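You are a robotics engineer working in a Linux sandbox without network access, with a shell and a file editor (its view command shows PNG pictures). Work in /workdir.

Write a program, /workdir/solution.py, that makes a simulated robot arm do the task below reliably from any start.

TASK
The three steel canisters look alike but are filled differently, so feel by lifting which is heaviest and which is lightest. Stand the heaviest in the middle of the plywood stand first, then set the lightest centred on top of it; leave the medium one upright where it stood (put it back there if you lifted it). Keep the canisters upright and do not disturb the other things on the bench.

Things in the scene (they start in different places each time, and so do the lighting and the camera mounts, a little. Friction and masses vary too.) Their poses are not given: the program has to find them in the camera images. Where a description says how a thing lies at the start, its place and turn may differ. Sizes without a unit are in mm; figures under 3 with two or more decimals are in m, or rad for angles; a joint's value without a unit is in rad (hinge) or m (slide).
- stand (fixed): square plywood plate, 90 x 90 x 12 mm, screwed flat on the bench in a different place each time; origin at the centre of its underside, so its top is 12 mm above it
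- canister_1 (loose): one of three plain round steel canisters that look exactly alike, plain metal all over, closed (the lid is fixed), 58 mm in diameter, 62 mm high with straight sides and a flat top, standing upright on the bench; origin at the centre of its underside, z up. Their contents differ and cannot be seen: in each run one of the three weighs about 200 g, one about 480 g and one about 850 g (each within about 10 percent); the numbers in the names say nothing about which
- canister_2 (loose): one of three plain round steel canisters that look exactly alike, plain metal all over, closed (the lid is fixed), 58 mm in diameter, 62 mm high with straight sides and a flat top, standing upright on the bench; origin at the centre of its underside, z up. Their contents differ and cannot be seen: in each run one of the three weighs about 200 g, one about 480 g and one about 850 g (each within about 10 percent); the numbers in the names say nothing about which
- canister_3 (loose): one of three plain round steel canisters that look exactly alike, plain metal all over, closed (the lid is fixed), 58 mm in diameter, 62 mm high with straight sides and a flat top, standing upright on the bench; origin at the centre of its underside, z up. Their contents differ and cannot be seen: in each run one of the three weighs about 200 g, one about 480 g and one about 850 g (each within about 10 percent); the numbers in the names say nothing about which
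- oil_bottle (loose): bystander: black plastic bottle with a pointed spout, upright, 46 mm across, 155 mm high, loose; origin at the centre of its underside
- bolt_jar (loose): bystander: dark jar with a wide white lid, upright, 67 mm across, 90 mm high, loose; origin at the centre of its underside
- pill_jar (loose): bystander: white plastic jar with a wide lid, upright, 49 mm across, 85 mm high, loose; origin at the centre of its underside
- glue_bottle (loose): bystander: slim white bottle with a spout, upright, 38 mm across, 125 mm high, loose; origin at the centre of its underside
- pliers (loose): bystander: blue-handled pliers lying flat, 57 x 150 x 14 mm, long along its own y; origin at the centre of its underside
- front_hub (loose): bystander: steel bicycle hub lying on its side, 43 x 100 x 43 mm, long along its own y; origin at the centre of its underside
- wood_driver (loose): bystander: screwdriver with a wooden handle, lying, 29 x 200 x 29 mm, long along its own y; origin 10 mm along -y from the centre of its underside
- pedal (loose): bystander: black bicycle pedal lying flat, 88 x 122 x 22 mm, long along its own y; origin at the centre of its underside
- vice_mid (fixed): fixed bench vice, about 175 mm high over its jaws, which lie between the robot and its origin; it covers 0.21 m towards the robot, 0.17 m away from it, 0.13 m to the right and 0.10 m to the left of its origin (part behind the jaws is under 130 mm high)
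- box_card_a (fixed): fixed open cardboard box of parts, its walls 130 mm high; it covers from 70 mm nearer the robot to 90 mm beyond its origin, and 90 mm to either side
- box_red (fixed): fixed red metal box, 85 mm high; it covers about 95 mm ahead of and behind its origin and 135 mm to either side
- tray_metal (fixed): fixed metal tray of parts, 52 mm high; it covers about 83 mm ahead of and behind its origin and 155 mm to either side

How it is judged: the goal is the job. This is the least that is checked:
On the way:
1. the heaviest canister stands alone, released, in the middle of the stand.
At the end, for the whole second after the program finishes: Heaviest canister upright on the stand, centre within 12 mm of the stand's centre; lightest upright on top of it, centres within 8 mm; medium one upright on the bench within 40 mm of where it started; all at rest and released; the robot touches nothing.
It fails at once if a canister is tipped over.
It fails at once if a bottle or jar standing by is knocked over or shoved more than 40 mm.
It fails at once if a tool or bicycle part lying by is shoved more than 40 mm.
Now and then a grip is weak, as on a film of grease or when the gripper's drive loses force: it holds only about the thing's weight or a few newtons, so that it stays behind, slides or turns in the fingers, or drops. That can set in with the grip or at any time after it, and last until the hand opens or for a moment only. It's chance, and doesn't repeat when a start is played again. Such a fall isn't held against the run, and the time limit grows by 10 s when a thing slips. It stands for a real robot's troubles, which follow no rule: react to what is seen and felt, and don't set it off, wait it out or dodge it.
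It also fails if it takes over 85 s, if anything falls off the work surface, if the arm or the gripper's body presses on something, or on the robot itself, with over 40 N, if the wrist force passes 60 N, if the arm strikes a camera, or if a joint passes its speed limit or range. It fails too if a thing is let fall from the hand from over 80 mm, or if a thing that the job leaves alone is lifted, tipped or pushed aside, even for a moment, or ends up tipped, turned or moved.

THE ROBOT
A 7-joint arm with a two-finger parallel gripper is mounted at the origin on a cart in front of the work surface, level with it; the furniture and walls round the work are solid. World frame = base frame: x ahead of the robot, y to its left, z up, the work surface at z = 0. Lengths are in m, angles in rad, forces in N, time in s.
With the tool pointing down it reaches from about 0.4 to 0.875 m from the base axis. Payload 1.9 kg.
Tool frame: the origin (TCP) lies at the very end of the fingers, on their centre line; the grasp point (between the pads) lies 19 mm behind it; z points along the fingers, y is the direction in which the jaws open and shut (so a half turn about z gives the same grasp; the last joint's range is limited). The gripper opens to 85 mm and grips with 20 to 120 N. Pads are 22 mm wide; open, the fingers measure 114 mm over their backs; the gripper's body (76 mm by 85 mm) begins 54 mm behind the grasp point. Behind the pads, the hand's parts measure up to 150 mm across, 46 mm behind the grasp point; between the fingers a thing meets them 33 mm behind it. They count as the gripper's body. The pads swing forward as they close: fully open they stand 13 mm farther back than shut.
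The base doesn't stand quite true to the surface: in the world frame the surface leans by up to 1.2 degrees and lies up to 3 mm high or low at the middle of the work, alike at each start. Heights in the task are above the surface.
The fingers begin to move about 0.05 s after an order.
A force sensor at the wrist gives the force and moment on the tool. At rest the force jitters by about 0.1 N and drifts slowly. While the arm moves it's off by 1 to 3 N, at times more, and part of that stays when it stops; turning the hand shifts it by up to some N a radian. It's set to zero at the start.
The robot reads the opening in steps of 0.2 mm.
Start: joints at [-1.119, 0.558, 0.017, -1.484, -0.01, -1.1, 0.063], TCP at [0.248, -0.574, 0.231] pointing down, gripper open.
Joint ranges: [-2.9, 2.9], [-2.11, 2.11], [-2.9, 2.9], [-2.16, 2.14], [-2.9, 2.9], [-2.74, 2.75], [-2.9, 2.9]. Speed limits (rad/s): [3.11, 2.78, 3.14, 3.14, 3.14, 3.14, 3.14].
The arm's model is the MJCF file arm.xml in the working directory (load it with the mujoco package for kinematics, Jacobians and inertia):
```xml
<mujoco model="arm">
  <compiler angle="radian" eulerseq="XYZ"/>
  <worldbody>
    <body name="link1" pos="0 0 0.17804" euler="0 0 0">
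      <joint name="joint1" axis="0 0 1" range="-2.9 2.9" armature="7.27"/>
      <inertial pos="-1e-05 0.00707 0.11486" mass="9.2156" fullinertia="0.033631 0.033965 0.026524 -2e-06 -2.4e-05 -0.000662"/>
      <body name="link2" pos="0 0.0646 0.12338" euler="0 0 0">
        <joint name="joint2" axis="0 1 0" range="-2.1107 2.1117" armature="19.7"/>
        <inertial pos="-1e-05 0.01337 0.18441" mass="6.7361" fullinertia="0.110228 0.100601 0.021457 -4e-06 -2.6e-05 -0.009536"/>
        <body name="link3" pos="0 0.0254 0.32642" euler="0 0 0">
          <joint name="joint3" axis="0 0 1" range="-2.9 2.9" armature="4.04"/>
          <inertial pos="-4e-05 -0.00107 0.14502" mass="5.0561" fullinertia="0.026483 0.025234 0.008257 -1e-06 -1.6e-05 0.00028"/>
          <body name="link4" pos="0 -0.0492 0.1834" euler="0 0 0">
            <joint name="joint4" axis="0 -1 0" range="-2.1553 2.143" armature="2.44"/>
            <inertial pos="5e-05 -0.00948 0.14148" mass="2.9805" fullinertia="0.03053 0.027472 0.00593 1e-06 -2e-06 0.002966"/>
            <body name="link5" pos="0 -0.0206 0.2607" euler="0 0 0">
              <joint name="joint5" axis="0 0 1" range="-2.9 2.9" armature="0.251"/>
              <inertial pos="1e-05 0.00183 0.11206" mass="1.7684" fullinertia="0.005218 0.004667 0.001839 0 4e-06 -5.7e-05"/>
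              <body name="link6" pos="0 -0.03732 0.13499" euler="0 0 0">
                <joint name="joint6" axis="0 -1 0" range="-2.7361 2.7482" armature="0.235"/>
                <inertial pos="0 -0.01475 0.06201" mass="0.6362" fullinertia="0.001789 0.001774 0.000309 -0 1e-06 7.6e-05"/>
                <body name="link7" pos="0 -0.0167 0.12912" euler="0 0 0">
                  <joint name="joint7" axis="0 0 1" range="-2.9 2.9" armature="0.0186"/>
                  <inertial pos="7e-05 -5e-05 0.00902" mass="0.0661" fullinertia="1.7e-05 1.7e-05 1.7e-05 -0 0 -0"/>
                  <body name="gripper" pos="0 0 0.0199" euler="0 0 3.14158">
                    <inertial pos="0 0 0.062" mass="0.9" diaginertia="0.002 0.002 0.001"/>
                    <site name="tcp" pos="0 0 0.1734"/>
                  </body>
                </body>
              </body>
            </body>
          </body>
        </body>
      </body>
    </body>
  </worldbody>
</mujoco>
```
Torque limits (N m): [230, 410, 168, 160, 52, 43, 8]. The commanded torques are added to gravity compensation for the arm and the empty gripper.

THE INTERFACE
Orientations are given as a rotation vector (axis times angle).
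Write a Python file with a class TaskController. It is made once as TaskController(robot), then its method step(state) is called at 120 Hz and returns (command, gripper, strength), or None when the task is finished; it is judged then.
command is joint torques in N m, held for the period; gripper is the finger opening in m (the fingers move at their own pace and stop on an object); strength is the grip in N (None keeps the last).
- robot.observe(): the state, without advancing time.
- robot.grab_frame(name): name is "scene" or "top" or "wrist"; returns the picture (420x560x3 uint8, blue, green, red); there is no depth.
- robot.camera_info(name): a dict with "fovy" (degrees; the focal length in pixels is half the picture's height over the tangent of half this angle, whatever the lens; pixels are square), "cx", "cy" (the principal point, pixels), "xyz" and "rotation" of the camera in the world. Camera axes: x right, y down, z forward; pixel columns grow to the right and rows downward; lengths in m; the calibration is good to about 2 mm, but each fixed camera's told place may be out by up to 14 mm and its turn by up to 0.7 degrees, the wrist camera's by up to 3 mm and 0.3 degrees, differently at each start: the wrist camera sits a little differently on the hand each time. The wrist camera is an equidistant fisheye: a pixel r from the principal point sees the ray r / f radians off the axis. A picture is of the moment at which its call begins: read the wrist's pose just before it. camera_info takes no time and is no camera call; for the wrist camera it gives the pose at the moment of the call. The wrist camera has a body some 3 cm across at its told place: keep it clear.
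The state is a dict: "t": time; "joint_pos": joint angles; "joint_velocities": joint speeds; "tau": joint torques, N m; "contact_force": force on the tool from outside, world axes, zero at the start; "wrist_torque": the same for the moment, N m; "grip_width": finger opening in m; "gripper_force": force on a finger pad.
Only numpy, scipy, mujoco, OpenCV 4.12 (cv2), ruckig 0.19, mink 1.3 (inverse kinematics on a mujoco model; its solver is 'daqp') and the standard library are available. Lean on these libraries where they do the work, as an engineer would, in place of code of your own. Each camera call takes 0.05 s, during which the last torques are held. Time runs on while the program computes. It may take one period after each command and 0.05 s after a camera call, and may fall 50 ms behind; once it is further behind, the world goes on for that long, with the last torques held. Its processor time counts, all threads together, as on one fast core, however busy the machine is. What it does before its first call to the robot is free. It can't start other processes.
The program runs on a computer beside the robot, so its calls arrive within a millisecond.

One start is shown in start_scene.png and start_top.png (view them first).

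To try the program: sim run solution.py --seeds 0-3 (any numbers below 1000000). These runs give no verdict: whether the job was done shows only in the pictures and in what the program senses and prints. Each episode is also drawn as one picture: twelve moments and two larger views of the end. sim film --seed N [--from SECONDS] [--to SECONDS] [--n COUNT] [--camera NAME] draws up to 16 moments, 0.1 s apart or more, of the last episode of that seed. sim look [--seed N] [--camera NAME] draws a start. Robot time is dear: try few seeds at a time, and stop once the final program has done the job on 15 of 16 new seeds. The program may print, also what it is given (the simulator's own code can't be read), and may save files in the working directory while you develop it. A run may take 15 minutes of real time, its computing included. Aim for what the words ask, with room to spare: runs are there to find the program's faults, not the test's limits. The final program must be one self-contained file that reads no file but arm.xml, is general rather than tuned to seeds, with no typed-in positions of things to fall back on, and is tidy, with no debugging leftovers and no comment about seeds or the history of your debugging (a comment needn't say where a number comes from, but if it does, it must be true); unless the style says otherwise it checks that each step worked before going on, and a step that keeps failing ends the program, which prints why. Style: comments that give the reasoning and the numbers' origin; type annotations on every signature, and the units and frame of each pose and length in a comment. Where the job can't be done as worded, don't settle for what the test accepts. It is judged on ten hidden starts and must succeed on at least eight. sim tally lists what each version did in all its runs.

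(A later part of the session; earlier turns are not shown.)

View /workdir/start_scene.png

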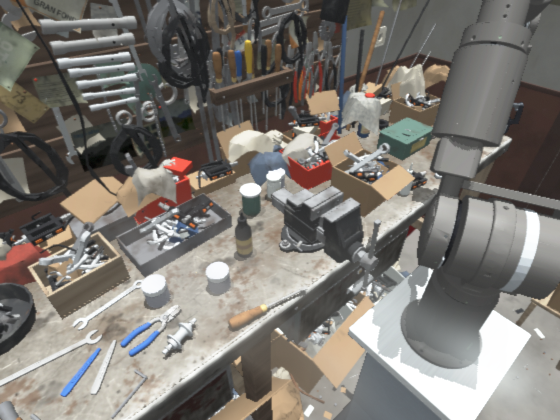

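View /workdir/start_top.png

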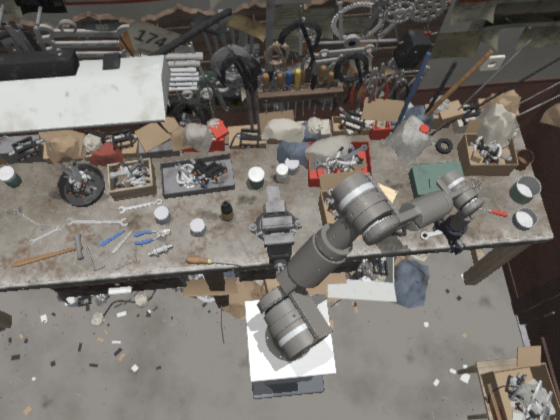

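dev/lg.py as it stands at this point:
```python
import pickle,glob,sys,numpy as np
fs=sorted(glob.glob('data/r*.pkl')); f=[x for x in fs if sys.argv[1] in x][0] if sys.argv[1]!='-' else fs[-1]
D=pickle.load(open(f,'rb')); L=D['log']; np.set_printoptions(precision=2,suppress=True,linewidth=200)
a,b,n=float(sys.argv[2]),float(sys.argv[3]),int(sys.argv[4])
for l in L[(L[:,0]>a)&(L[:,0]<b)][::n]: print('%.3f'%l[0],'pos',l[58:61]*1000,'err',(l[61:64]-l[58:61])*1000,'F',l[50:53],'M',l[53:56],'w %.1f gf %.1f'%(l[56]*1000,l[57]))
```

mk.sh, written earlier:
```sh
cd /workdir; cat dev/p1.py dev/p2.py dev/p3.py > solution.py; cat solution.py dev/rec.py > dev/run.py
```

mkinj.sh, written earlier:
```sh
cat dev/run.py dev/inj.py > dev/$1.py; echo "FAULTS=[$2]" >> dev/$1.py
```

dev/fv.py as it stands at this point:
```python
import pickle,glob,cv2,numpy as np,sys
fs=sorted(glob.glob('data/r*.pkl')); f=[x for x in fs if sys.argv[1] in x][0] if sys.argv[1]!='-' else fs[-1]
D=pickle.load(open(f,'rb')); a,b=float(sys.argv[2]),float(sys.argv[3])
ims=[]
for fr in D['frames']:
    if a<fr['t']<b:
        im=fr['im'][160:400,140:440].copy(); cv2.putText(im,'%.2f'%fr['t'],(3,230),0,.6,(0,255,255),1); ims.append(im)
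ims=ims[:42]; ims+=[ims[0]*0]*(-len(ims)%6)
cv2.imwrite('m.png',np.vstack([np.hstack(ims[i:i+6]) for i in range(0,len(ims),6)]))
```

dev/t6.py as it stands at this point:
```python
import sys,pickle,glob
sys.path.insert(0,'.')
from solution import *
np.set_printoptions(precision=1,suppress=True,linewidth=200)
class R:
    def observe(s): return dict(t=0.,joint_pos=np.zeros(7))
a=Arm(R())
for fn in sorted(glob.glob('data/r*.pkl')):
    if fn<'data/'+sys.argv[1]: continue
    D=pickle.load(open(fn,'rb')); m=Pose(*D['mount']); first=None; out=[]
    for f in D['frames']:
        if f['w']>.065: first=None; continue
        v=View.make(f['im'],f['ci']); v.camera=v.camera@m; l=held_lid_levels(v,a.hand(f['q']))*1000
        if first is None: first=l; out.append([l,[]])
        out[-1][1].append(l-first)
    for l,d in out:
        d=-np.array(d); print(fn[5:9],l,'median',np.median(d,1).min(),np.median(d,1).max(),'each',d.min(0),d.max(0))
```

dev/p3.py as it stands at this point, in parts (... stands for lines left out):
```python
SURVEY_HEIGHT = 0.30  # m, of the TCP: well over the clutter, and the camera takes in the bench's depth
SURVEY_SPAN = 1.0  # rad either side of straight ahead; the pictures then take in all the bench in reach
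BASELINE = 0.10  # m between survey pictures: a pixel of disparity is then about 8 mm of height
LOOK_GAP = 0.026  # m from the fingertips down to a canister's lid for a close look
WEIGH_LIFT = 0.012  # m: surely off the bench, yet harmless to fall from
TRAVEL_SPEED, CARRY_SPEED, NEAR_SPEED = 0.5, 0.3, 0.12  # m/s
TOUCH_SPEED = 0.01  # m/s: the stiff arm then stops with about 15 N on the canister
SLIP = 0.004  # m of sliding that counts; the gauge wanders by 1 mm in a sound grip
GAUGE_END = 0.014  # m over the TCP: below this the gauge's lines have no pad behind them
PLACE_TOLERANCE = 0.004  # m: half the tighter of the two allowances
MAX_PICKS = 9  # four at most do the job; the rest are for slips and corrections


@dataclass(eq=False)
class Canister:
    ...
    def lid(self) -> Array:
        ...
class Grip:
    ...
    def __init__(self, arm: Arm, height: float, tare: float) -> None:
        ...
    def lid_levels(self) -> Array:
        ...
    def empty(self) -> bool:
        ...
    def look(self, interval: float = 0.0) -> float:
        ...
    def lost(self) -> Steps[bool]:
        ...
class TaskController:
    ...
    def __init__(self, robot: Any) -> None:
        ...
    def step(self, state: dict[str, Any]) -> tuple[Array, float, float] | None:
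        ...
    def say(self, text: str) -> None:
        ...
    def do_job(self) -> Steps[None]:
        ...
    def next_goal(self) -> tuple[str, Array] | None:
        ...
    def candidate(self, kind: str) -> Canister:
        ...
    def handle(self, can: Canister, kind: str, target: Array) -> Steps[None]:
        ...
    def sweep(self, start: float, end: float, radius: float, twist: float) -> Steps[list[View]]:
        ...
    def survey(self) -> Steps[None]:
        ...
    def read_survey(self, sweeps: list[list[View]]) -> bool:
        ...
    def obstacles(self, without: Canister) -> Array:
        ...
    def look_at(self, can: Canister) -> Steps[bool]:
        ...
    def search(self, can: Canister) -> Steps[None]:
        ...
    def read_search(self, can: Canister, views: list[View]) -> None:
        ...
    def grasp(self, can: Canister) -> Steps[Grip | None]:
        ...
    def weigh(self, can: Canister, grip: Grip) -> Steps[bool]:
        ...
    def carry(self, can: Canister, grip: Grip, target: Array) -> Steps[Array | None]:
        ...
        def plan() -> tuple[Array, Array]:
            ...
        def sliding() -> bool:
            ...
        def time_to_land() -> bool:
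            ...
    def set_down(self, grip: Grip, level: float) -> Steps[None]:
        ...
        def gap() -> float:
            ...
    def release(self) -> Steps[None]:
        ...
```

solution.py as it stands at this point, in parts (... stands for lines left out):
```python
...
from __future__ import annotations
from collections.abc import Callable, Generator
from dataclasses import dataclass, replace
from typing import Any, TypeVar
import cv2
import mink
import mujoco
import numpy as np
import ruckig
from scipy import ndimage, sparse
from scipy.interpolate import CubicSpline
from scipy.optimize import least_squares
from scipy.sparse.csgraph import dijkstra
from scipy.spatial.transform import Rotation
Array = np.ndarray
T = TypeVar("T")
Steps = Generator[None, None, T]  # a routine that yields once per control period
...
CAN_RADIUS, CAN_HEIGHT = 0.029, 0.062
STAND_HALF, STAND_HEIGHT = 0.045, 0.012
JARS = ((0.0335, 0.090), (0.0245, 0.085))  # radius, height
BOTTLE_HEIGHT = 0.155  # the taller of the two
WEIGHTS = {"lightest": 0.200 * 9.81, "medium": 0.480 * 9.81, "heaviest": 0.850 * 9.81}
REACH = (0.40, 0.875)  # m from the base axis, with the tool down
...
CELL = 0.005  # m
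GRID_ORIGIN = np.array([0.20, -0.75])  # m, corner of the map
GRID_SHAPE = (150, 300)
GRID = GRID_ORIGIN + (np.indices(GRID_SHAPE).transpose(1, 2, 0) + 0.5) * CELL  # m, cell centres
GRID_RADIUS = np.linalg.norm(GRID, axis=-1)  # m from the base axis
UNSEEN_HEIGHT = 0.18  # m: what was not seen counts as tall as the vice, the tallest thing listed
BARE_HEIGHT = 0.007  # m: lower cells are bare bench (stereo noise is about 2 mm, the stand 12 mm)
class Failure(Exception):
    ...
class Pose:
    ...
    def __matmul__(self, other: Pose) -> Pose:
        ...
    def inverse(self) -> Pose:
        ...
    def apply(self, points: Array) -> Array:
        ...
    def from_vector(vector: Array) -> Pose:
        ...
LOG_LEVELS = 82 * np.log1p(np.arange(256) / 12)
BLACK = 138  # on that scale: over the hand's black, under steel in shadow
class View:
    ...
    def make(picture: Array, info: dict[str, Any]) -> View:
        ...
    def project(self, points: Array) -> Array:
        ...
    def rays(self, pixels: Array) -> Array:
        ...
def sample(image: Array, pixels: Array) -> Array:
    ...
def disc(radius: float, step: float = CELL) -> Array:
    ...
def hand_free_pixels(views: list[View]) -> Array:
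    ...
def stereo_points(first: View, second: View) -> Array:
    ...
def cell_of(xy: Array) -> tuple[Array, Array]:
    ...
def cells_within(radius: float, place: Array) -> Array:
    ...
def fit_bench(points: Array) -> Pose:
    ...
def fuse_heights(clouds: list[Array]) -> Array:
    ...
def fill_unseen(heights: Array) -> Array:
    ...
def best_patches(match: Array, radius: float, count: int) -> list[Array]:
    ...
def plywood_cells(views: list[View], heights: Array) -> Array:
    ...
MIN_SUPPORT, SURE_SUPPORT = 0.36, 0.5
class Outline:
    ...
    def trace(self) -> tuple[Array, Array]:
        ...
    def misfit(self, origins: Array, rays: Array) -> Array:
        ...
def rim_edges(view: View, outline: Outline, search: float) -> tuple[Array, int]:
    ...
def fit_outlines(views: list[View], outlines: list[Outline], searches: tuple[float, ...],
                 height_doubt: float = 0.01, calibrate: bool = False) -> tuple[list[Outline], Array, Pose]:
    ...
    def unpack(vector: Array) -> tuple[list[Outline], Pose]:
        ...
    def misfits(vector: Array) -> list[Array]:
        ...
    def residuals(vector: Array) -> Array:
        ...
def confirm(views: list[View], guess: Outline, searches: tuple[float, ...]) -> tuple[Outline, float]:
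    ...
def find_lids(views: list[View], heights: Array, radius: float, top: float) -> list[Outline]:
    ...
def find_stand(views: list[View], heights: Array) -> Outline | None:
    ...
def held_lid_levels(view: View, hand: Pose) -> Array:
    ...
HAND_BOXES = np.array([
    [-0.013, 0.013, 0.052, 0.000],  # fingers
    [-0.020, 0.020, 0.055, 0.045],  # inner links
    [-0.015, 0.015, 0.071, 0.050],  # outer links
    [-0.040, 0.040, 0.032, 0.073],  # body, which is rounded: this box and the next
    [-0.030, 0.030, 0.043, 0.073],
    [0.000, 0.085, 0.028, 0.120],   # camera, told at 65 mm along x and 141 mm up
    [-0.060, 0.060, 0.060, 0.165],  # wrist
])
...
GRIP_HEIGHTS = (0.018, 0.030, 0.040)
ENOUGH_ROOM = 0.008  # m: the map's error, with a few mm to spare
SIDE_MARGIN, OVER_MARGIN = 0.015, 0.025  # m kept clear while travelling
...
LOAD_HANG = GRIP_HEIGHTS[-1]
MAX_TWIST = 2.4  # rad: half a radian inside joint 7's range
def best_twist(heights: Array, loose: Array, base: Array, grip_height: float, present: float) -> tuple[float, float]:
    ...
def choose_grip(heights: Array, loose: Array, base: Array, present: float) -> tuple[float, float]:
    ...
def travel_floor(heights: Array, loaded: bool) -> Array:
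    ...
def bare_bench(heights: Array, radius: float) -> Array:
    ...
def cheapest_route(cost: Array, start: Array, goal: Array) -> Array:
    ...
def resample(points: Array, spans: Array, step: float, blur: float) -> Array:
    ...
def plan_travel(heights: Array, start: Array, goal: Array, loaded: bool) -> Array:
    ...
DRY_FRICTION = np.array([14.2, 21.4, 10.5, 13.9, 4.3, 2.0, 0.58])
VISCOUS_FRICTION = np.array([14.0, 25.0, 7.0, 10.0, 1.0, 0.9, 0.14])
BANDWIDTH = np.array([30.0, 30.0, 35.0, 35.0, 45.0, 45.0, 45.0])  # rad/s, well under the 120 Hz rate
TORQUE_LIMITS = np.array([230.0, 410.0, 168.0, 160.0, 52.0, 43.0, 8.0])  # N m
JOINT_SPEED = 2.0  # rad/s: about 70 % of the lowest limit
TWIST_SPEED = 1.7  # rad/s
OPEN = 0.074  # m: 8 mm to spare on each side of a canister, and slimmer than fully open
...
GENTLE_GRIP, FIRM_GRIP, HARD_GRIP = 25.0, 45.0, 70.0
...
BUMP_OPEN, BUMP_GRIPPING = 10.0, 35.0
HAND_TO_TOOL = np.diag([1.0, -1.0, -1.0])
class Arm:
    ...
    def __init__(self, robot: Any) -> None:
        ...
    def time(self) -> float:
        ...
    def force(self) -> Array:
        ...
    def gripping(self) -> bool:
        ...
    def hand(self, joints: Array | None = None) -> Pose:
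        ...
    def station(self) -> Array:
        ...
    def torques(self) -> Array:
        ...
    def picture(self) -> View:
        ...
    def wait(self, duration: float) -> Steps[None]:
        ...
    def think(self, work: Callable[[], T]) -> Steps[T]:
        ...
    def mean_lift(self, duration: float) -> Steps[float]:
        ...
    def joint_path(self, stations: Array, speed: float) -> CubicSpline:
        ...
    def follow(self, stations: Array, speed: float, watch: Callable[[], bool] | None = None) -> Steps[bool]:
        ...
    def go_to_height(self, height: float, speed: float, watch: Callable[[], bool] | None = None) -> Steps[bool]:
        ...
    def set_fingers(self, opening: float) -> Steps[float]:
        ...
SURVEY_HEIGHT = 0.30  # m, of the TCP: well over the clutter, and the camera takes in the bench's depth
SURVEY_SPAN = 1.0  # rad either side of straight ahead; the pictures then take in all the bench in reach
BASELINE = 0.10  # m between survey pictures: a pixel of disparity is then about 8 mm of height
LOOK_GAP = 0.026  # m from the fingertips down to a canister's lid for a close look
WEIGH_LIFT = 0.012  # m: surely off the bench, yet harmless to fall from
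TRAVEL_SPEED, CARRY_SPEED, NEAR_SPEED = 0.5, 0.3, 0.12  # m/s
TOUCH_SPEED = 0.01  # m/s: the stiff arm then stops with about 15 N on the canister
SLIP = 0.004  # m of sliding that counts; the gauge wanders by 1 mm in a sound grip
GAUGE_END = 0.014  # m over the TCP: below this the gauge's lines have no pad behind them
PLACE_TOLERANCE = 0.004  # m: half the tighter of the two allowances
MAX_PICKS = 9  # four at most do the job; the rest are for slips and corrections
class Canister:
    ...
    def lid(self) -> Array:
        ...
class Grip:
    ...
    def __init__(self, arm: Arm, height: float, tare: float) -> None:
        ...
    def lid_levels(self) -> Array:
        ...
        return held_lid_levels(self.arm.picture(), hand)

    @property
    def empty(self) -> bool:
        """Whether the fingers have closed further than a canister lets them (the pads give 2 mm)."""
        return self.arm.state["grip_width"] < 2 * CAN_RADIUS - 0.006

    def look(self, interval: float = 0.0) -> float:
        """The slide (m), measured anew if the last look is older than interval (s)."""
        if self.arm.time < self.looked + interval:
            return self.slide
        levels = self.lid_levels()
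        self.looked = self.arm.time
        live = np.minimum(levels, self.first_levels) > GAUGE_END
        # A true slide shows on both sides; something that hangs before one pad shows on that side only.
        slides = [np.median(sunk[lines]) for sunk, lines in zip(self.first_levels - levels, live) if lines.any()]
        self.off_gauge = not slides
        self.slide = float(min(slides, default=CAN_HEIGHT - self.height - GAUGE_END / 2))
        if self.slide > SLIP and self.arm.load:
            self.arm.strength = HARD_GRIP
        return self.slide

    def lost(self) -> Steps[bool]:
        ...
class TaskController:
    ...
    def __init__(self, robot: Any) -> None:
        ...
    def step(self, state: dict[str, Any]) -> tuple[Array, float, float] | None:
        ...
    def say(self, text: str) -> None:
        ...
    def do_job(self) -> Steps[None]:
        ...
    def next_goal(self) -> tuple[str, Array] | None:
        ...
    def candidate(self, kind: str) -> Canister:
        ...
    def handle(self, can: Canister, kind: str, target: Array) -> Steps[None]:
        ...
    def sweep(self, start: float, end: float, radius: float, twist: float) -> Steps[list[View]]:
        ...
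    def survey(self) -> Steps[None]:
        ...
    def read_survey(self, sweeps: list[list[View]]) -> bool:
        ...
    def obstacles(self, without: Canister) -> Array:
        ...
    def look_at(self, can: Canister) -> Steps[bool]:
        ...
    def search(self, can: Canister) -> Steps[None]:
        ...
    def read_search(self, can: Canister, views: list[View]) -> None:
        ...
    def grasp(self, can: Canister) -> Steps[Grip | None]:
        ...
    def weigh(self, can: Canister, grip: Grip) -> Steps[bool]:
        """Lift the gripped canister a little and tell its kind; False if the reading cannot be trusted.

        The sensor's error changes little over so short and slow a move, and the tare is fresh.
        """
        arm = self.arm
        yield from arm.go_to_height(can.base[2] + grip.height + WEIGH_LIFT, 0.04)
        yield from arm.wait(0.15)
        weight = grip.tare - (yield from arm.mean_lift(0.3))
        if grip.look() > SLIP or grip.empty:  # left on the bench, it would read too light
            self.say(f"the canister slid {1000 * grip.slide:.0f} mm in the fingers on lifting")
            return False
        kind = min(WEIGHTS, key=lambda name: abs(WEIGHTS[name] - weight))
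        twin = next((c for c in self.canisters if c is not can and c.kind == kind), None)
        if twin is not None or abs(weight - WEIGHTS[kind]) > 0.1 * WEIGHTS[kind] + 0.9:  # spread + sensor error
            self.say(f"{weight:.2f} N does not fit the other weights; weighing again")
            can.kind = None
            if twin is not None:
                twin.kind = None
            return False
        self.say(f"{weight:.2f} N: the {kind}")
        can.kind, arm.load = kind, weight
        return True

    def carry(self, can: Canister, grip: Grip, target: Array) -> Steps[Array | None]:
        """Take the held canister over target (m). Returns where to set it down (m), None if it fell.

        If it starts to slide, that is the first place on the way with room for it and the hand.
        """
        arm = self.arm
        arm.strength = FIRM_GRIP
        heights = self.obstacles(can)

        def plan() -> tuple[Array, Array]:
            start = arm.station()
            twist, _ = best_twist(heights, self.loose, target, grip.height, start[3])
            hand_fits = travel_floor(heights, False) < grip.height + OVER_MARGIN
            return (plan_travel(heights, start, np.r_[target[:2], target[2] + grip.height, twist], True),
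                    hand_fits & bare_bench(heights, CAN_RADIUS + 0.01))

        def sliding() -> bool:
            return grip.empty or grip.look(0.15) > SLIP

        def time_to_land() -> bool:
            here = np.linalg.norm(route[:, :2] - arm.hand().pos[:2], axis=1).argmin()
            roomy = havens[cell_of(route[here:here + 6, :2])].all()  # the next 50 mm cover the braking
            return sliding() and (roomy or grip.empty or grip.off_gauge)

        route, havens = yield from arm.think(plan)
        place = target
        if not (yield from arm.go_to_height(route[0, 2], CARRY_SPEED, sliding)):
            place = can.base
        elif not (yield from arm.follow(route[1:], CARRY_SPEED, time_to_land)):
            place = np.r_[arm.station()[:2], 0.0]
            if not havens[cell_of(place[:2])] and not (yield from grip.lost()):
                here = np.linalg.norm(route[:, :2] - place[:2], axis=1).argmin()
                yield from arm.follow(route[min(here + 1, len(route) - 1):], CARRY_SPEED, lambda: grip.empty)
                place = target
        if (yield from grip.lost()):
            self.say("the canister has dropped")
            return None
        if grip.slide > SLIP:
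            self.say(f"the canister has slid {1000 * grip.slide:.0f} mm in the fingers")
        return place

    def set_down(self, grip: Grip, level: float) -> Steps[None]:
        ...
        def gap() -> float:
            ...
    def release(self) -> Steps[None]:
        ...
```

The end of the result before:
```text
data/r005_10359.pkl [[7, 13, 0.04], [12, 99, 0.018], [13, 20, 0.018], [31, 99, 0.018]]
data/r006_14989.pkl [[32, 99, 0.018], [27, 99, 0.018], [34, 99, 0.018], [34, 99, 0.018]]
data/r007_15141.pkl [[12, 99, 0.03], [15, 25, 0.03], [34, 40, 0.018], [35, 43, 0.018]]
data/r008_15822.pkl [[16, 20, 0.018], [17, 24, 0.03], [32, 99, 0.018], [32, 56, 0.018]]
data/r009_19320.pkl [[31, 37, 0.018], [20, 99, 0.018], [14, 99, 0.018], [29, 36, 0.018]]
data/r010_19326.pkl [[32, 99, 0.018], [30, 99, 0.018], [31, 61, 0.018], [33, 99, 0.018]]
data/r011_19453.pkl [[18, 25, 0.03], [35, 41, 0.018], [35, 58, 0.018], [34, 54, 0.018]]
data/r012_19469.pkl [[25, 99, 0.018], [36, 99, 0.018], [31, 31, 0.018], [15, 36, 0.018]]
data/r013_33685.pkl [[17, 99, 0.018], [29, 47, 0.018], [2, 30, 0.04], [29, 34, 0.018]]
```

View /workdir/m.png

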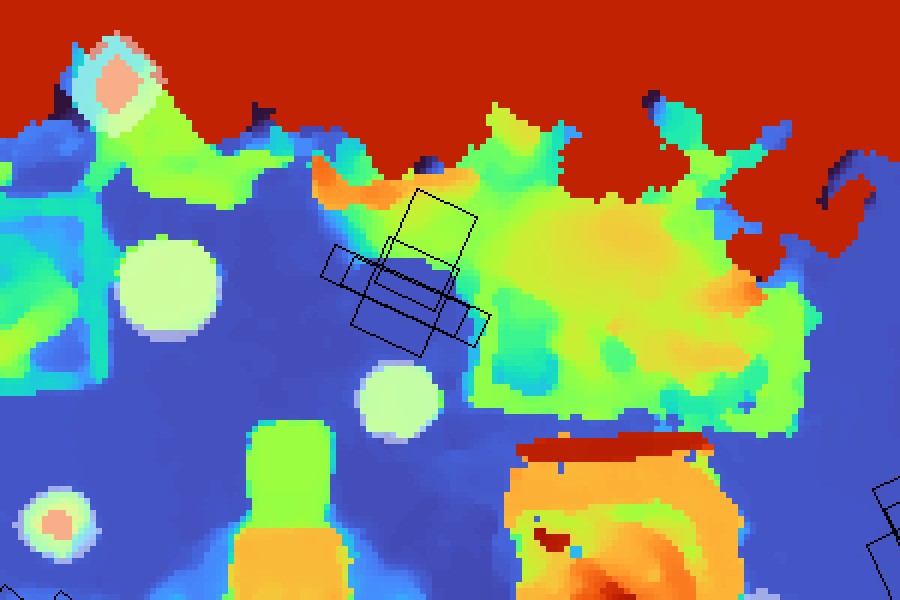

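```bash
cd /workdir; sim run dev/run.py --seeds 102; sed -i "s/im=fr\['im'\]\[/im=cv2.imdecode(fr['im'],1)[/" dev/fv.py; python3 dev/fv.py - 25.5 36; sed -i "s/View.make(f\['im'\],/View.make(cv2.imdecode(f['im'],1),/; s/f\['q'\]))\*1000/f['q'])).ravel()*1000/" dev/t6.py; python3 dev/t6.py r014; python3 dev/lg.py - 26 30 10
```

View /workdir/m.png

```text
seed 102: ran (43.74 s, 1.19 s of it while the program computed)
  peaks (forces smoothed over 0.04 s; joint_speed as a share of its limit): {'wrist_N': 14.36, 'joint_speed': 0.53}
  printed:
     15.8 s: canisters at [[0.484, -0.522], [0.412, 0.394], [0.703, -0.088]], stand at [0.406, 0.2]
     21.8 s: 4.97 N: the medium
     28.6 s: 8.64 N: the heaviest
     34.4 s: the heaviest stands 0.8 mm off centre
     37.7 s: 2.23 N: the lightest
     42.0 s: the lightest stands 1.2 mm off centre
     42.4 s: done
    data/r014_36759.pkl
seed 102 drawn, picture: /workdir/pics/film_23_102.png
1 run
r014 [47.8 48.8 48.  36.5 39.5 43.8] median 0.0 0.0 each [-0. -0. -0. -0. -0. -0.] [-0.  -0.   0.2 -0.  -0.  -0. ]
r014 [26.8 27.3 26.8 30.8 30.5 31. ] median 0.0 2.25 each [-0. -0. -0. -0. -0. -0.] [1.5 2.  1.8 3.  2.5 3. ]
r014 [47.8 47.8 47.5 35.  39.  43.5] median -0.125 0.25 each [-0.  -0.  -0.2 -0.  -0.5 -0.8] [ 0.2  0.5  0.2  0.2 -0.  -0. ]
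26.008 pos [703.08 -86.71 127.56] err [-0.14 -0.9  -0.09] F [-0.16  0.04 -0.2 ] M [-0.    0.    0.01] w 74.0 gf 0.0
26.092 pos [703.02 -86.84 103.2 ] err [-0.08 -0.78  0.05] F [-0.95  0.97 -1.35] M [ 0.01 -0.    0.01] w 74.0 gf 0.0
26.175 pos [703.06 -86.71  89.6 ] err [-0.12 -0.9  -0.08] F [-0.41 -0.   -1.92] M [0.01 0.01 0.  ] w 74.0 gf 0.0
26.258 pos [703.26 -86.71  88.49] err [-0.32 -0.9  -0.49] F [-0.07  0.12  0.36] M [ 0.   -0.03 -0.  ] w 74.0 gf 0.0
26.392 pos [703.31 -86.73  88.29] err [-0.37 -0.89 -0.64] F [0.02 0.08 1.46] M [ 0.01  0.03 -0.01] w 74.0 gf 0.0
26.475 pos [703.23 -86.62  82.42] err [-0.21 -1.02 -0.17] F [0.05 0.05 1.37] M [0.   0.01 0.01] w 74.0 gf 0.0
26.558 pos [703.26 -86.71  72.52] err [-0.14 -0.96 -0.1 ] F [ 0.32 -0.46  0.56] M [-0.02 -0.    0.  ] w 74.0 gf 0.0
26.642 pos [703.31 -86.68  62.49] err [-0.14 -1.01 -0.07] F [-0.33 -0.36  0.34] M [0.02 0.02 0.  ] w 74.0 gf 0.0
26.725 pos [703.33 -86.62  52.51] err [-0.15 -1.07 -0.09] F [0.09 0.51 0.21] M [0.02 0.   0.01] w 74.0 gf 0.0
26.808 pos [703.27 -86.57  43.25] err [-0.08 -1.13  0.07] F [-0.29  0.02 -1.61] M [ 0.01  0.01 -0.  ] w 74.0 gf 0.0
26.892 pos [703.48 -86.53  40.22] err [-0.29 -1.17 -0.21] F [-0.4   0.13 -0.74] M [ 0.   -0.01 -0.  ] w 74.0 gf 0.0
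26.975 pos [703.52 -86.53  40.3 ] err [-0.34 -1.16 -0.3 ] F [-0.4   0.3   0.12] M [ 0.   -0.   -0.01] w 74.0 gf 0.0
27.058 pos [703.53 -86.53  40.32] err [-0.34 -1.17 -0.32] F [-0.04  0.4   0.13] M [ 0.   -0.01 -0.  ] w 74.0 gf 0.0
27.142 pos [703.53 -86.52  40.31] err [-0.34 -1.17 -0.31] F [-0.26  0.53 -0.07] M [0.01 0.   0.  ] w 74.0 gf 0.0
27.225 pos [703.53 -86.53  40.31] err [-0.34 -1.17 -0.31] F [-0.17  0.27  0.1 ] M [0.01 0.01 0.01] w 74.0 gf 0.0
27.308 pos [703.53 -86.52  40.31] err [-0.34 -1.17 -0.31] F [-0.15  0.52  0.1 ] M [0.02 0.01 0.01] w 74.0 gf 0.0
27.392 pos [703.53 -86.52  40.31] err [-0.34 -1.17 -0.31] F [-0.22  0.37 -0.05] M [-0.01  0.   -0.  ] w 69.4 gf 0.0
27.475 pos [703.52 -86.89  40.4 ] err [-0.33 -0.81 -0.4 ] F [-2.8  -2.36  6.7 ] M [-0.42  0.42 -0.  ] w 57.5 gf 5.0
27.558 pos [703.64 -86.92  40.56] err [-0.45 -0.77 -0.56] F [-2.86 -0.57 14.64] M [-0.31  0.5  -0.02] w 56.8 gf 25.3
27.692 pos [703.6  -86.92  40.61] err [-0.41 -0.78 -0.19] F [ 0.36 -0.32  8.73] M [-0.21 -0.02 -0.02] w 56.8 gf 24.9
27.775 pos [703.17 -86.84  42.45] err [ 0.02 -0.85  0.38] F [-0.38  0.08 -8.23] M [0.   0.01 0.  ] w 56.6 gf 28.5
27.858 pos [702.65 -86.87  45.46] err [ 0.54 -0.83  0.71] F [ 0.05 -0.12 -8.78] M [-0.01 -0.02  0.01] w 56.6 gf 28.5
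27.942 pos [702.64 -86.91  48.86] err [ 0.54 -0.78  0.64] F [ 0.02 -0.22 -7.84] M [ 0.02  0.05 -0.  ] w 56.6 gf 28.5
28.025 pos [702.78 -86.97  51.1 ] err [ 0.41 -0.73  0.6 ] F [ 0.17 -0.02 -8.  ] M [-0.02 -0.04  0.01] w 56.6 gf 28.5
28.108 pos [702.7  -86.96  51.25] err [ 0.49 -0.74  0.75] F [-0.13  0.27 -8.74] M [ 0.02  0.02 -0.  ] w 56.6 gf 28.5
28.192 pos [702.71 -86.96  51.27] err [ 0.48 -0.73  0.73] F [-0.09 -0.18 -8.4 ] M [-0.01 -0.01  0.  ] w 56.6 gf 28.5
28.275 pos [702.71 -86.96  51.26] err [ 0.48 -0.73  0.74] F [-0.22  0.13 -8.77] M [0.01 0.01 0.  ] w 56.6 gf 28.5
28.358 pos [702.71 -86.96  51.27] err [ 0.48 -0.73  0.73] F [-0.01 -0.12 -8.47] M [ 0.01 -0.02 -0.  ] w 56.6 gf 28.5
28.442 pos [702.71 -86.95  51.26] err [ 0.48 -0.74  0.74] F [-0.2   0.16 -8.39] M [0.01 0.   0.  ] w 56.6 gf 28.5
28.525 pos [702.71 -86.96  51.26] err [ 0.48 -0.74  0.74] F [-0.12  0.12 -8.6 ] M [ 0.01 -0.   -0.01] w 56.6 gf 28.5
28.658 pos [702.71 -86.96  51.25] err [ 0.48 -0.74  0.75] F [-0.27 -0.04 -8.45] M [-0.01  0.04 -0.01] w 55.9 gf 50.2
28.742 pos [702.7  -86.97  52.16] err [ 0.49 -0.73  0.77] F [-0.56 -0.38 -9.87] M [0.01 0.1  0.  ] w 55.9 gf 50.2
28.875 pos [703.26 -87.21  64.27] err [-0.07 -0.48  0.22] F [ -0.16  -0.74 -10.45] M [ 0.02  0.03 -0.01] w 55.9 gf 50.2
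28.958 pos [703.09 -87.45  78.68] err [ 0.1  -0.24  0.25] F [ 0.45 -1.04 -9.97] M [ 0.02  0.   -0.01] w 55.9 gf 50.2
29.092 pos [703.13 -88.04 113.04] err [0.06 0.34 0.05] F [ 0.91 -1.13 -8.97] M [-0.03 -0.01  0.  ] w 55.9 gf 50.2
29.175 pos [703.04 -88.17 149.5 ] err [ 0.15  0.48 -0.21] F [ 0.4  -0.24 -6.82] M [ 0.01 -0.    0.  ] w 55.9 gf 50.2
29.308 pos [703.19 -88.24 165.6 ] err [-0.01  0.55  0.03] F [-0.51  0.22 -7.27] M [0.04 0.05 0.  ] w 55.9 gf 50.3
29.442 pos [703.12 -88.17 180.21] err [0.07 0.47 0.  ] F [-0.01  0.76 -6.95] M [ 0.1   0.01 -0.  ] w 55.9 gf 50.3
29.525 pos [703.12 -88.21 182.1 ] err [0.07 0.51 0.28] F [ 0.19  0.56 -7.96] M [ 0.09 -0.02  0.01] w 55.9 gf 50.3
29.608 pos [703.1  -88.22 182.06] err [0.08 0.53 0.35] F [ 0.24  0.38 -8.48] M [ 0.06 -0.03 -0.01] w 55.9 gf 50.3
29.742 pos [701.7  -85.08 182.16] err [-0.18  0.51  0.01] F [ 0.5  -0.3  -8.07] M [-0.01 -0.07  0.  ] w 55.9 gf 50.3
29.875 pos [694.08 -70.36 180.56] err [-0.25  0.4  -0.11] F [ 1.73 -1.1  -7.88] M [-0.09 -0.09 -0.  ] w 55.9 gf 50.2
29.958 pos [686.28 -55.18 177.11] err [-0.19  0.24 -0.17] F [ 0.38 -1.09 -7.28] M [-0.08 -0.08  0.01] w 55.9 gf 50.3
```

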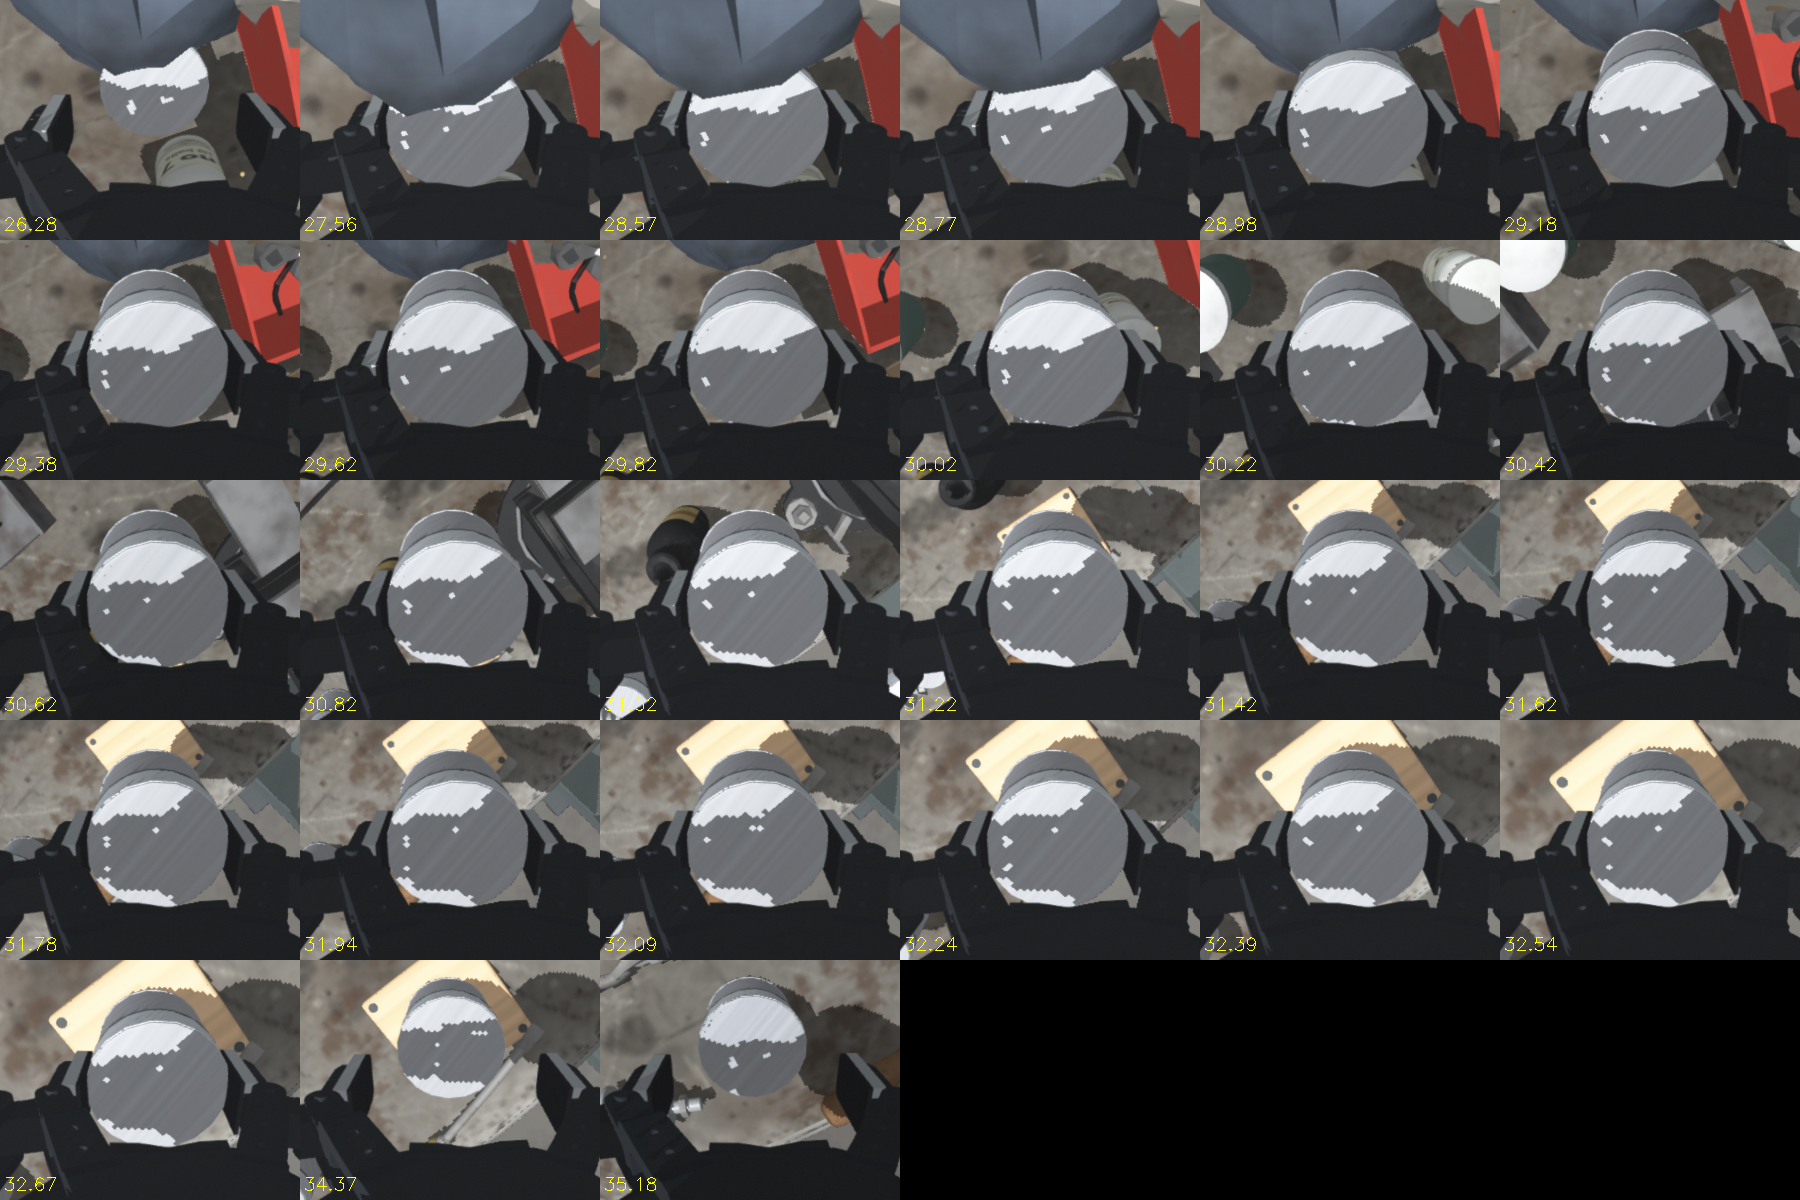

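```bash
cd /workdir; sed -i 's/the gauge wanders by 1 mm in a sound grip/the gauge wanders by up to 2 mm in a sound grip/' dev/p3.py; sh dev/mk.sh
sh dev/mkinj.sh i1 "(lambda s,a,p: a.load==0 and p[0]>.68 and p[2]>.043,.15),(lambda s,a,p: 0<a.load<3 and p[1]<.36,.35)"
sh dev/mkinj.sh i2 "(lambda s,a,p: a.load>6 and p[1]<.27,.03)"
sim run dev/i1.py --seeds 102; sim run dev/i2.py --seeds 101
```

```text
seed 102: ran (50.58 s, 1.38 s of it while the program computed)
  peaks (forces smoothed over 0.04 s; joint_speed as a share of its limit): {'wrist_N': 14.27, 'joint_speed': 0.53}
  printed:
     15.8 s: canisters at [[0.484, -0.522], [0.412, 0.394], [0.703, -0.088]], stand at [0.406, 0.2]
     21.8 s: 4.91 N: the medium
     27.8 s: INJECT at [ 0.703 -0.087  0.043]
     28.6 s: the canister slid 11 mm in the fingers on lifting
     33.1 s: 8.46 N: the heaviest
     38.8 s: the heaviest stands 0.7 mm off centre
     42.1 s: 2.40 N: the lightest
     43.2 s: INJECT at [0.42  0.36  0.106]
     44.0 s: the canister has dropped
     44.6 s: looking for the canister
     49.1 s: giving up: a canister is lost: none stands upright near where it was last held
    data/r015_38832.pkl
seed 102 drawn, picture: /workdir/pics/film_24_102.png
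1 run
seed 101: ran (46.88 s, 1.31 s of it while the program computed)
  peaks (forces smoothed over 0.04 s; joint_speed as a share of its limit): {'wrist_N': 17.56, 'joint_speed': 0.53}
  printed:
     15.8 s: canisters at [[0.436, 0.283], [0.694, 0.019], [0.543, 0.357]], stand at [0.532, -0.446]
     21.8 s: 8.68 N: the heaviest
     21.8 s: INJECT at [0.693 0.021 0.041]
     22.2 s: the canister has slid 15 mm in the fingers
     26.8 s: 8.87 N: the heaviest
     32.9 s: the heaviest stands 0.9 mm off centre
     38.4 s: 2.09 N: the lightest
     45.1 s: the lightest stands 0.4 mm off centre
     45.6 s: done
    data/r016_40848.pkl
seed 101 drawn, picture: /workdir/pics/film_25_101.png
1 run
```

```bash
cd /workdir; python3 -c "
import pickle,glob,cv2,numpy as np
D=pickle.load(open(glob.glob('data/r015*')[0],'rb')); F=[cv2.imdecode(f['im'],1) for f in D['frames'][-9:]]
cv2.imwrite('m.png',np.vstack([np.hstack(F[i:i+3]) for i in (0,3,6)]))"; python3 dev/lg.py r015 43.1 44.2 5
```

View /workdir/m.png

```text
43.133 pos [418.29 369.86 100.43] err [-0.54 -0.38 -0.24] F [ 0.62  1.04 -2.41] M [ 0.12 -0.04  0.  ] w 56.4 gf 3.6
43.175 pos [419.89 361.72 105.26] err [-0.37 -0.26 -0.14] F [ 0.11  0.68 -2.15] M [ 0.09  0.   -0.  ] w 56.4 gf 3.6
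43.217 pos [421.63 352.43 110.83] err [-0.24 -0.18 -0.06] F [-0.15  1.46 -1.65] M [0.08 0.01 0.  ] w 56.4 gf 3.6
43.258 pos [423.55 342.23 117.01] err [-0.21 -0.1  -0.05] F [-0.61  0.24 -0.07] M [0.   0.02 0.01] w 58.6 gf 0.0
43.350 pos [428.06 319.27 131.54] err [-0.46 -0.31 -0.49] F [0.68 0.57 0.27] M [ 0.02 -0.01 -0.01] w 62.9 gf 0.0
43.392 pos [429.68 308.61 137.6 ] err [-0.35 -0.23 -0.25] F [-0.13  0.83 -0.77] M [ 0.   -0.01  0.01] w 63.1 gf 0.0
43.433 pos [430.96 297.91 143.54] err [-0.32 -0.19 -0.18] F [0.9  0.82 0.3 ] M [ 0.03 -0.02  0.01] w 63.1 gf 0.0
43.475 pos [431.1  273.84 154.28] err [-0.39 -0.31 -0.25] F [0.84 0.18 0.5 ] M [ 0.02 -0.04  0.  ] w 63.1 gf 0.0
43.567 pos [429.37 262.36 157.25] err [-0.28 -0.25 -0.26] F [0.05 1.48 0.74] M [ 0.03 -0.05  0.  ] w 63.1 gf 0.0
43.608 pos [426.59 250.8  158.86] err [-0.09 -0.1  -0.15] F [-0.29  0.24 -0.03] M [-0.01 -0.03  0.  ] w 61.6 gf 0.0
43.650 pos [423.28 240.05 159.6 ] err [-0.06 -0.09 -0.09] F [-0.36  0.08  0.35] M [-0.04 -0.01  0.01] w 56.1 gf 0.0
43.742 pos [415.59 221.23 160.19] err [ 0.06 -0.18 -0.24] F [-1.24 -1.42  0.7 ] M [-0.07  0.08  0.01] w 42.4 gf 0.0
43.783 pos [413.11 215.92 160.17] err [ 0.07 -0.18 -0.2 ] F [-1.22 -1.3  -0.41] M [-0.1   0.05 -0.  ] w 36.1 gf 0.0
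43.825 pos [412.09 213.79 160.09] err [ 0.02 -0.25 -0.12] F [-0.8  -1.59 -0.36] M [-0.11  0.06  0.01] w 29.8 gf 0.0
43.867 pos [412.01 213.77 160.  ] err [ 0.02 -0.39 -0.03] F [-0.08  0.17 -0.63] M [0.02 0.02 0.  ] w 23.5 gf 0.0
44.008 pos [412.03 213.77 160.03] err [-0.   -0.39 -0.06] F [-0.01  0.23 -0.1 ] M [ 0.01  0.01 -0.01] w 2.2 gf 0.0
44.050 pos [412.03 213.76 160.03] err [-0.01 -0.39 -0.05] F [ 0.    0.03 -0.25] M [ 0.01  0.   -0.  ] w 0.7 gf 0.0
44.092 pos [412.03 213.77 160.03] err [-0.01 -0.39 -0.05] F [ 0.15  0.04 -0.07] M [ 0.02 -0.   -0.01] w 6.1 gf 0.0
44.133 pos [412.03 213.77 160.03] err [-0.01 -0.39 -0.05] F [ 0.1   0.14 -0.01] M [ 0.01 -0.01 -0.01] w 12.2 gf 0.0
44.175 pos [412.03 213.77 160.03] err [-0.   -0.39 -0.05] F [ 0.22  0.19 -0.04] M [0.01 0.   0.  ] w 18.5 gf 0.0
```

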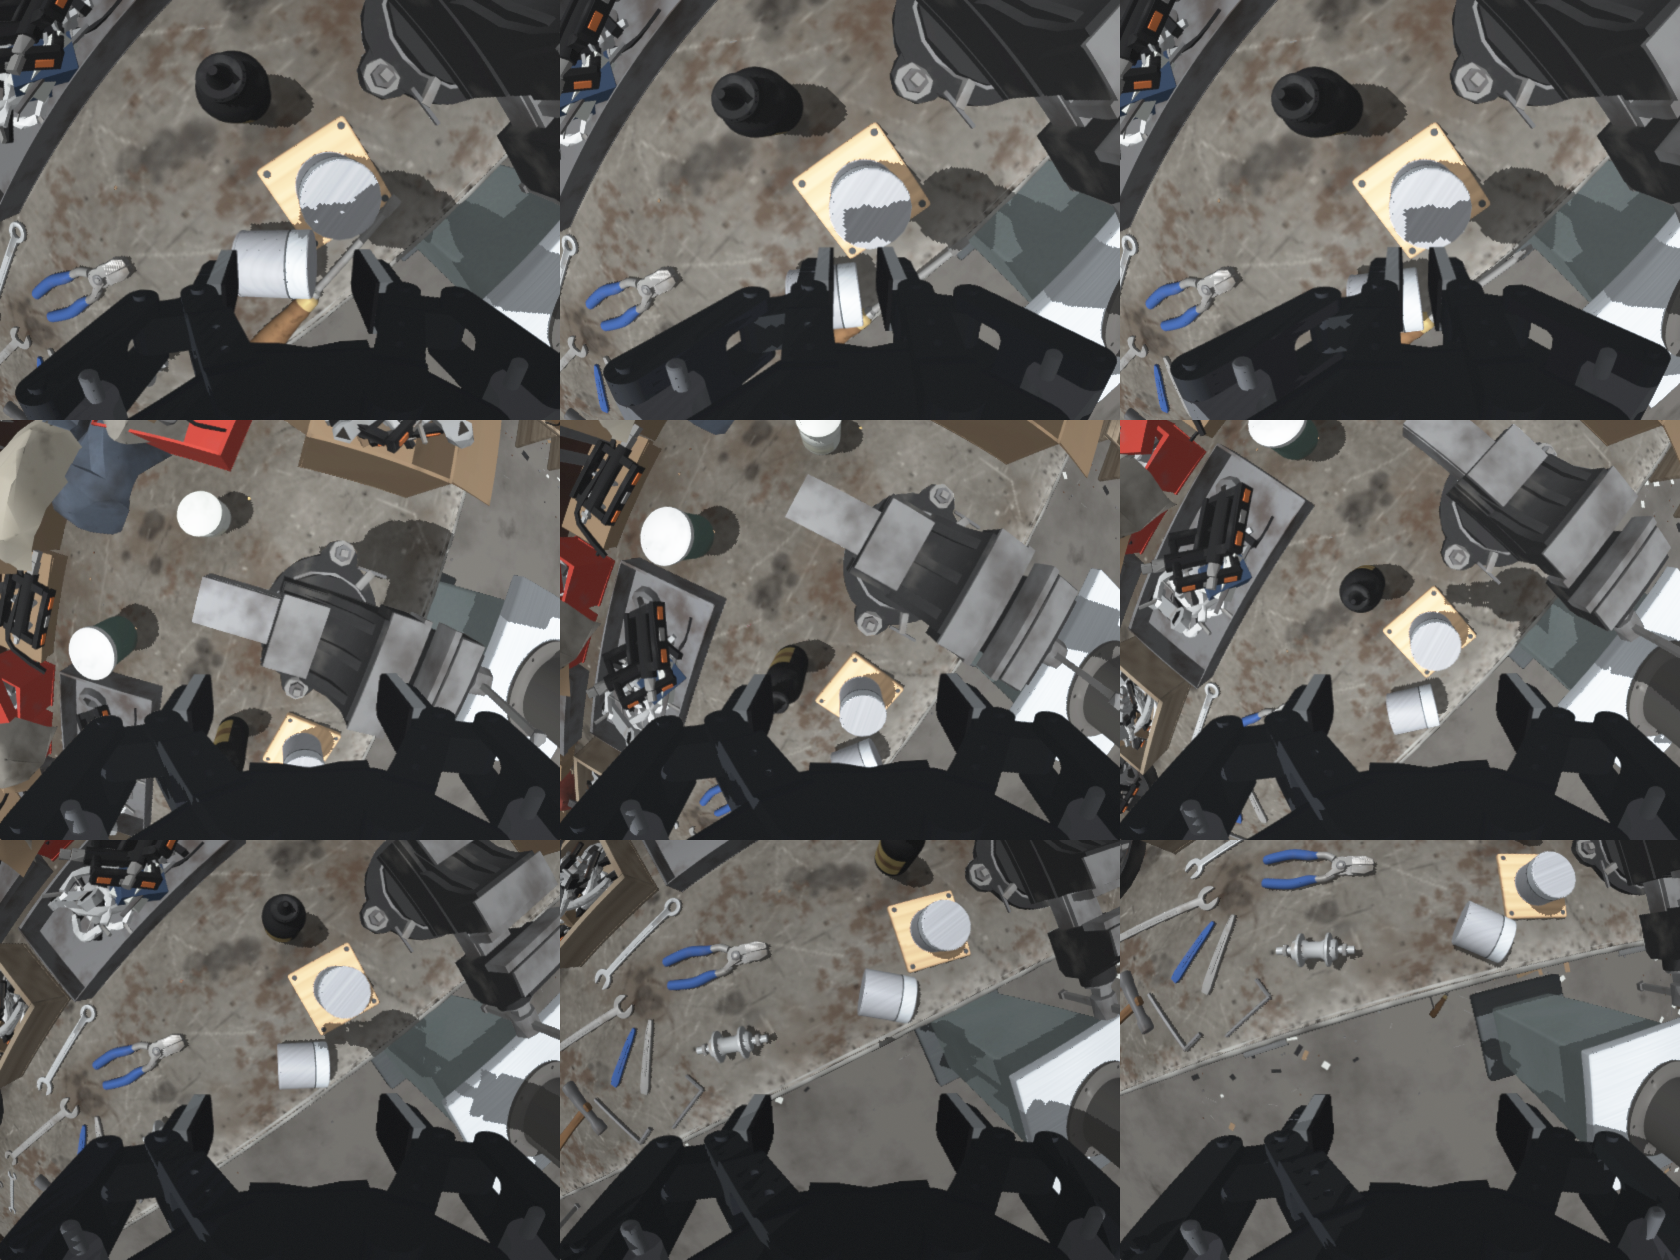

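```bash
cd /workdir; python3 - <<'EOF'
def sub(f,a,b):
    s=open(f).read(); assert a in s,(f,a); open(f,'w').write(s.replace(a,b))
p3='dev/p3.py'
sub(p3,'''    def look(self, interval''','''    @property
    def weak(self) -> bool:
        """Whether the fingers press with far less than was ordered: a warning that comes before any slide."""
        return self.arm.state["gripper_force"] < GENTLE_GRIP / 2

    def describe(self) -> str:
        return f"{1000 * self.slide:.0f} mm of slide, {self.arm.state['gripper_force']:.0f} N on the pads"

    def look(self, interval''')
sub(p3,'''        if grip.look() > SLIP or grip.empty:  # left on the bench, it would read too light
            self.say(f"the canister slid {1000 * grip.slide:.0f} mm in the fingers on lifting")''','''        if grip.look() > SLIP or grip.weak or grip.empty:  # left on the bench, it would read too light
            self.say(f"poor grip on lifting: {grip.describe()}")''')
sub(p3,"return grip.empty or grip.look(0.15) > SLIP","return grip.empty or grip.look(0.15) > SLIP or grip.weak")
sub(p3,"If it starts to slide, that is","If the grip weakens or it slides, that is")
sub(p3,"def sliding()","def insecure()"); sub(p3,"return sliding()","return insecure()"); sub(p3,"CARRY_SPEED, sliding)","CARRY_SPEED, insecure)")
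sub(p3,'''        if grip.slide > SLIP:
            self.say(f"the canister has slid {1000 * grip.slide:.0f} mm in the fingers")''','''        if place is not target or insecure():
            self.say(f"poor grip on the way: {grip.describe()}")''')
EOF
sh dev/mk.sh; awk 'length>120' solution.py
sh dev/mkinj.sh i2 "(lambda s,a,p: 0<a.load<3 and p[1]<.39,.03)"
sim run dev/i2.py --seeds 6
```

```text
seed 6: ran (53.21 s, 1.18 s of it while the program computed)
  peaks (forces smoothed over 0.04 s; joint_speed as a share of its limit): {'wrist_N': 14.68, 'joint_speed': 0.53}
  printed:
     15.8 s: canisters at [[0.666, 0.001], [0.566, 0.148], [0.458, 0.397]], stand at [0.537, -0.464]
     21.6 s: 8.68 N: the heaviest
     27.7 s: the heaviest stands 0.8 mm off centre
     33.0 s: 5.19 N: the medium
     38.9 s: 2.09 N: the lightest
     39.7 s: INJECT at [0.466 0.39  0.071]
     40.0 s: poor grip on the way: 15 mm of slide, 49 N on the pads
     44.6 s: 2.64 N: the lightest
     51.5 s: the lightest stands 0.6 mm off centre
     51.9 s: done
    data/r017_43615.pkl
seed 6 drawn, picture: /workdir/pics/film_26_6.png
1 run
```

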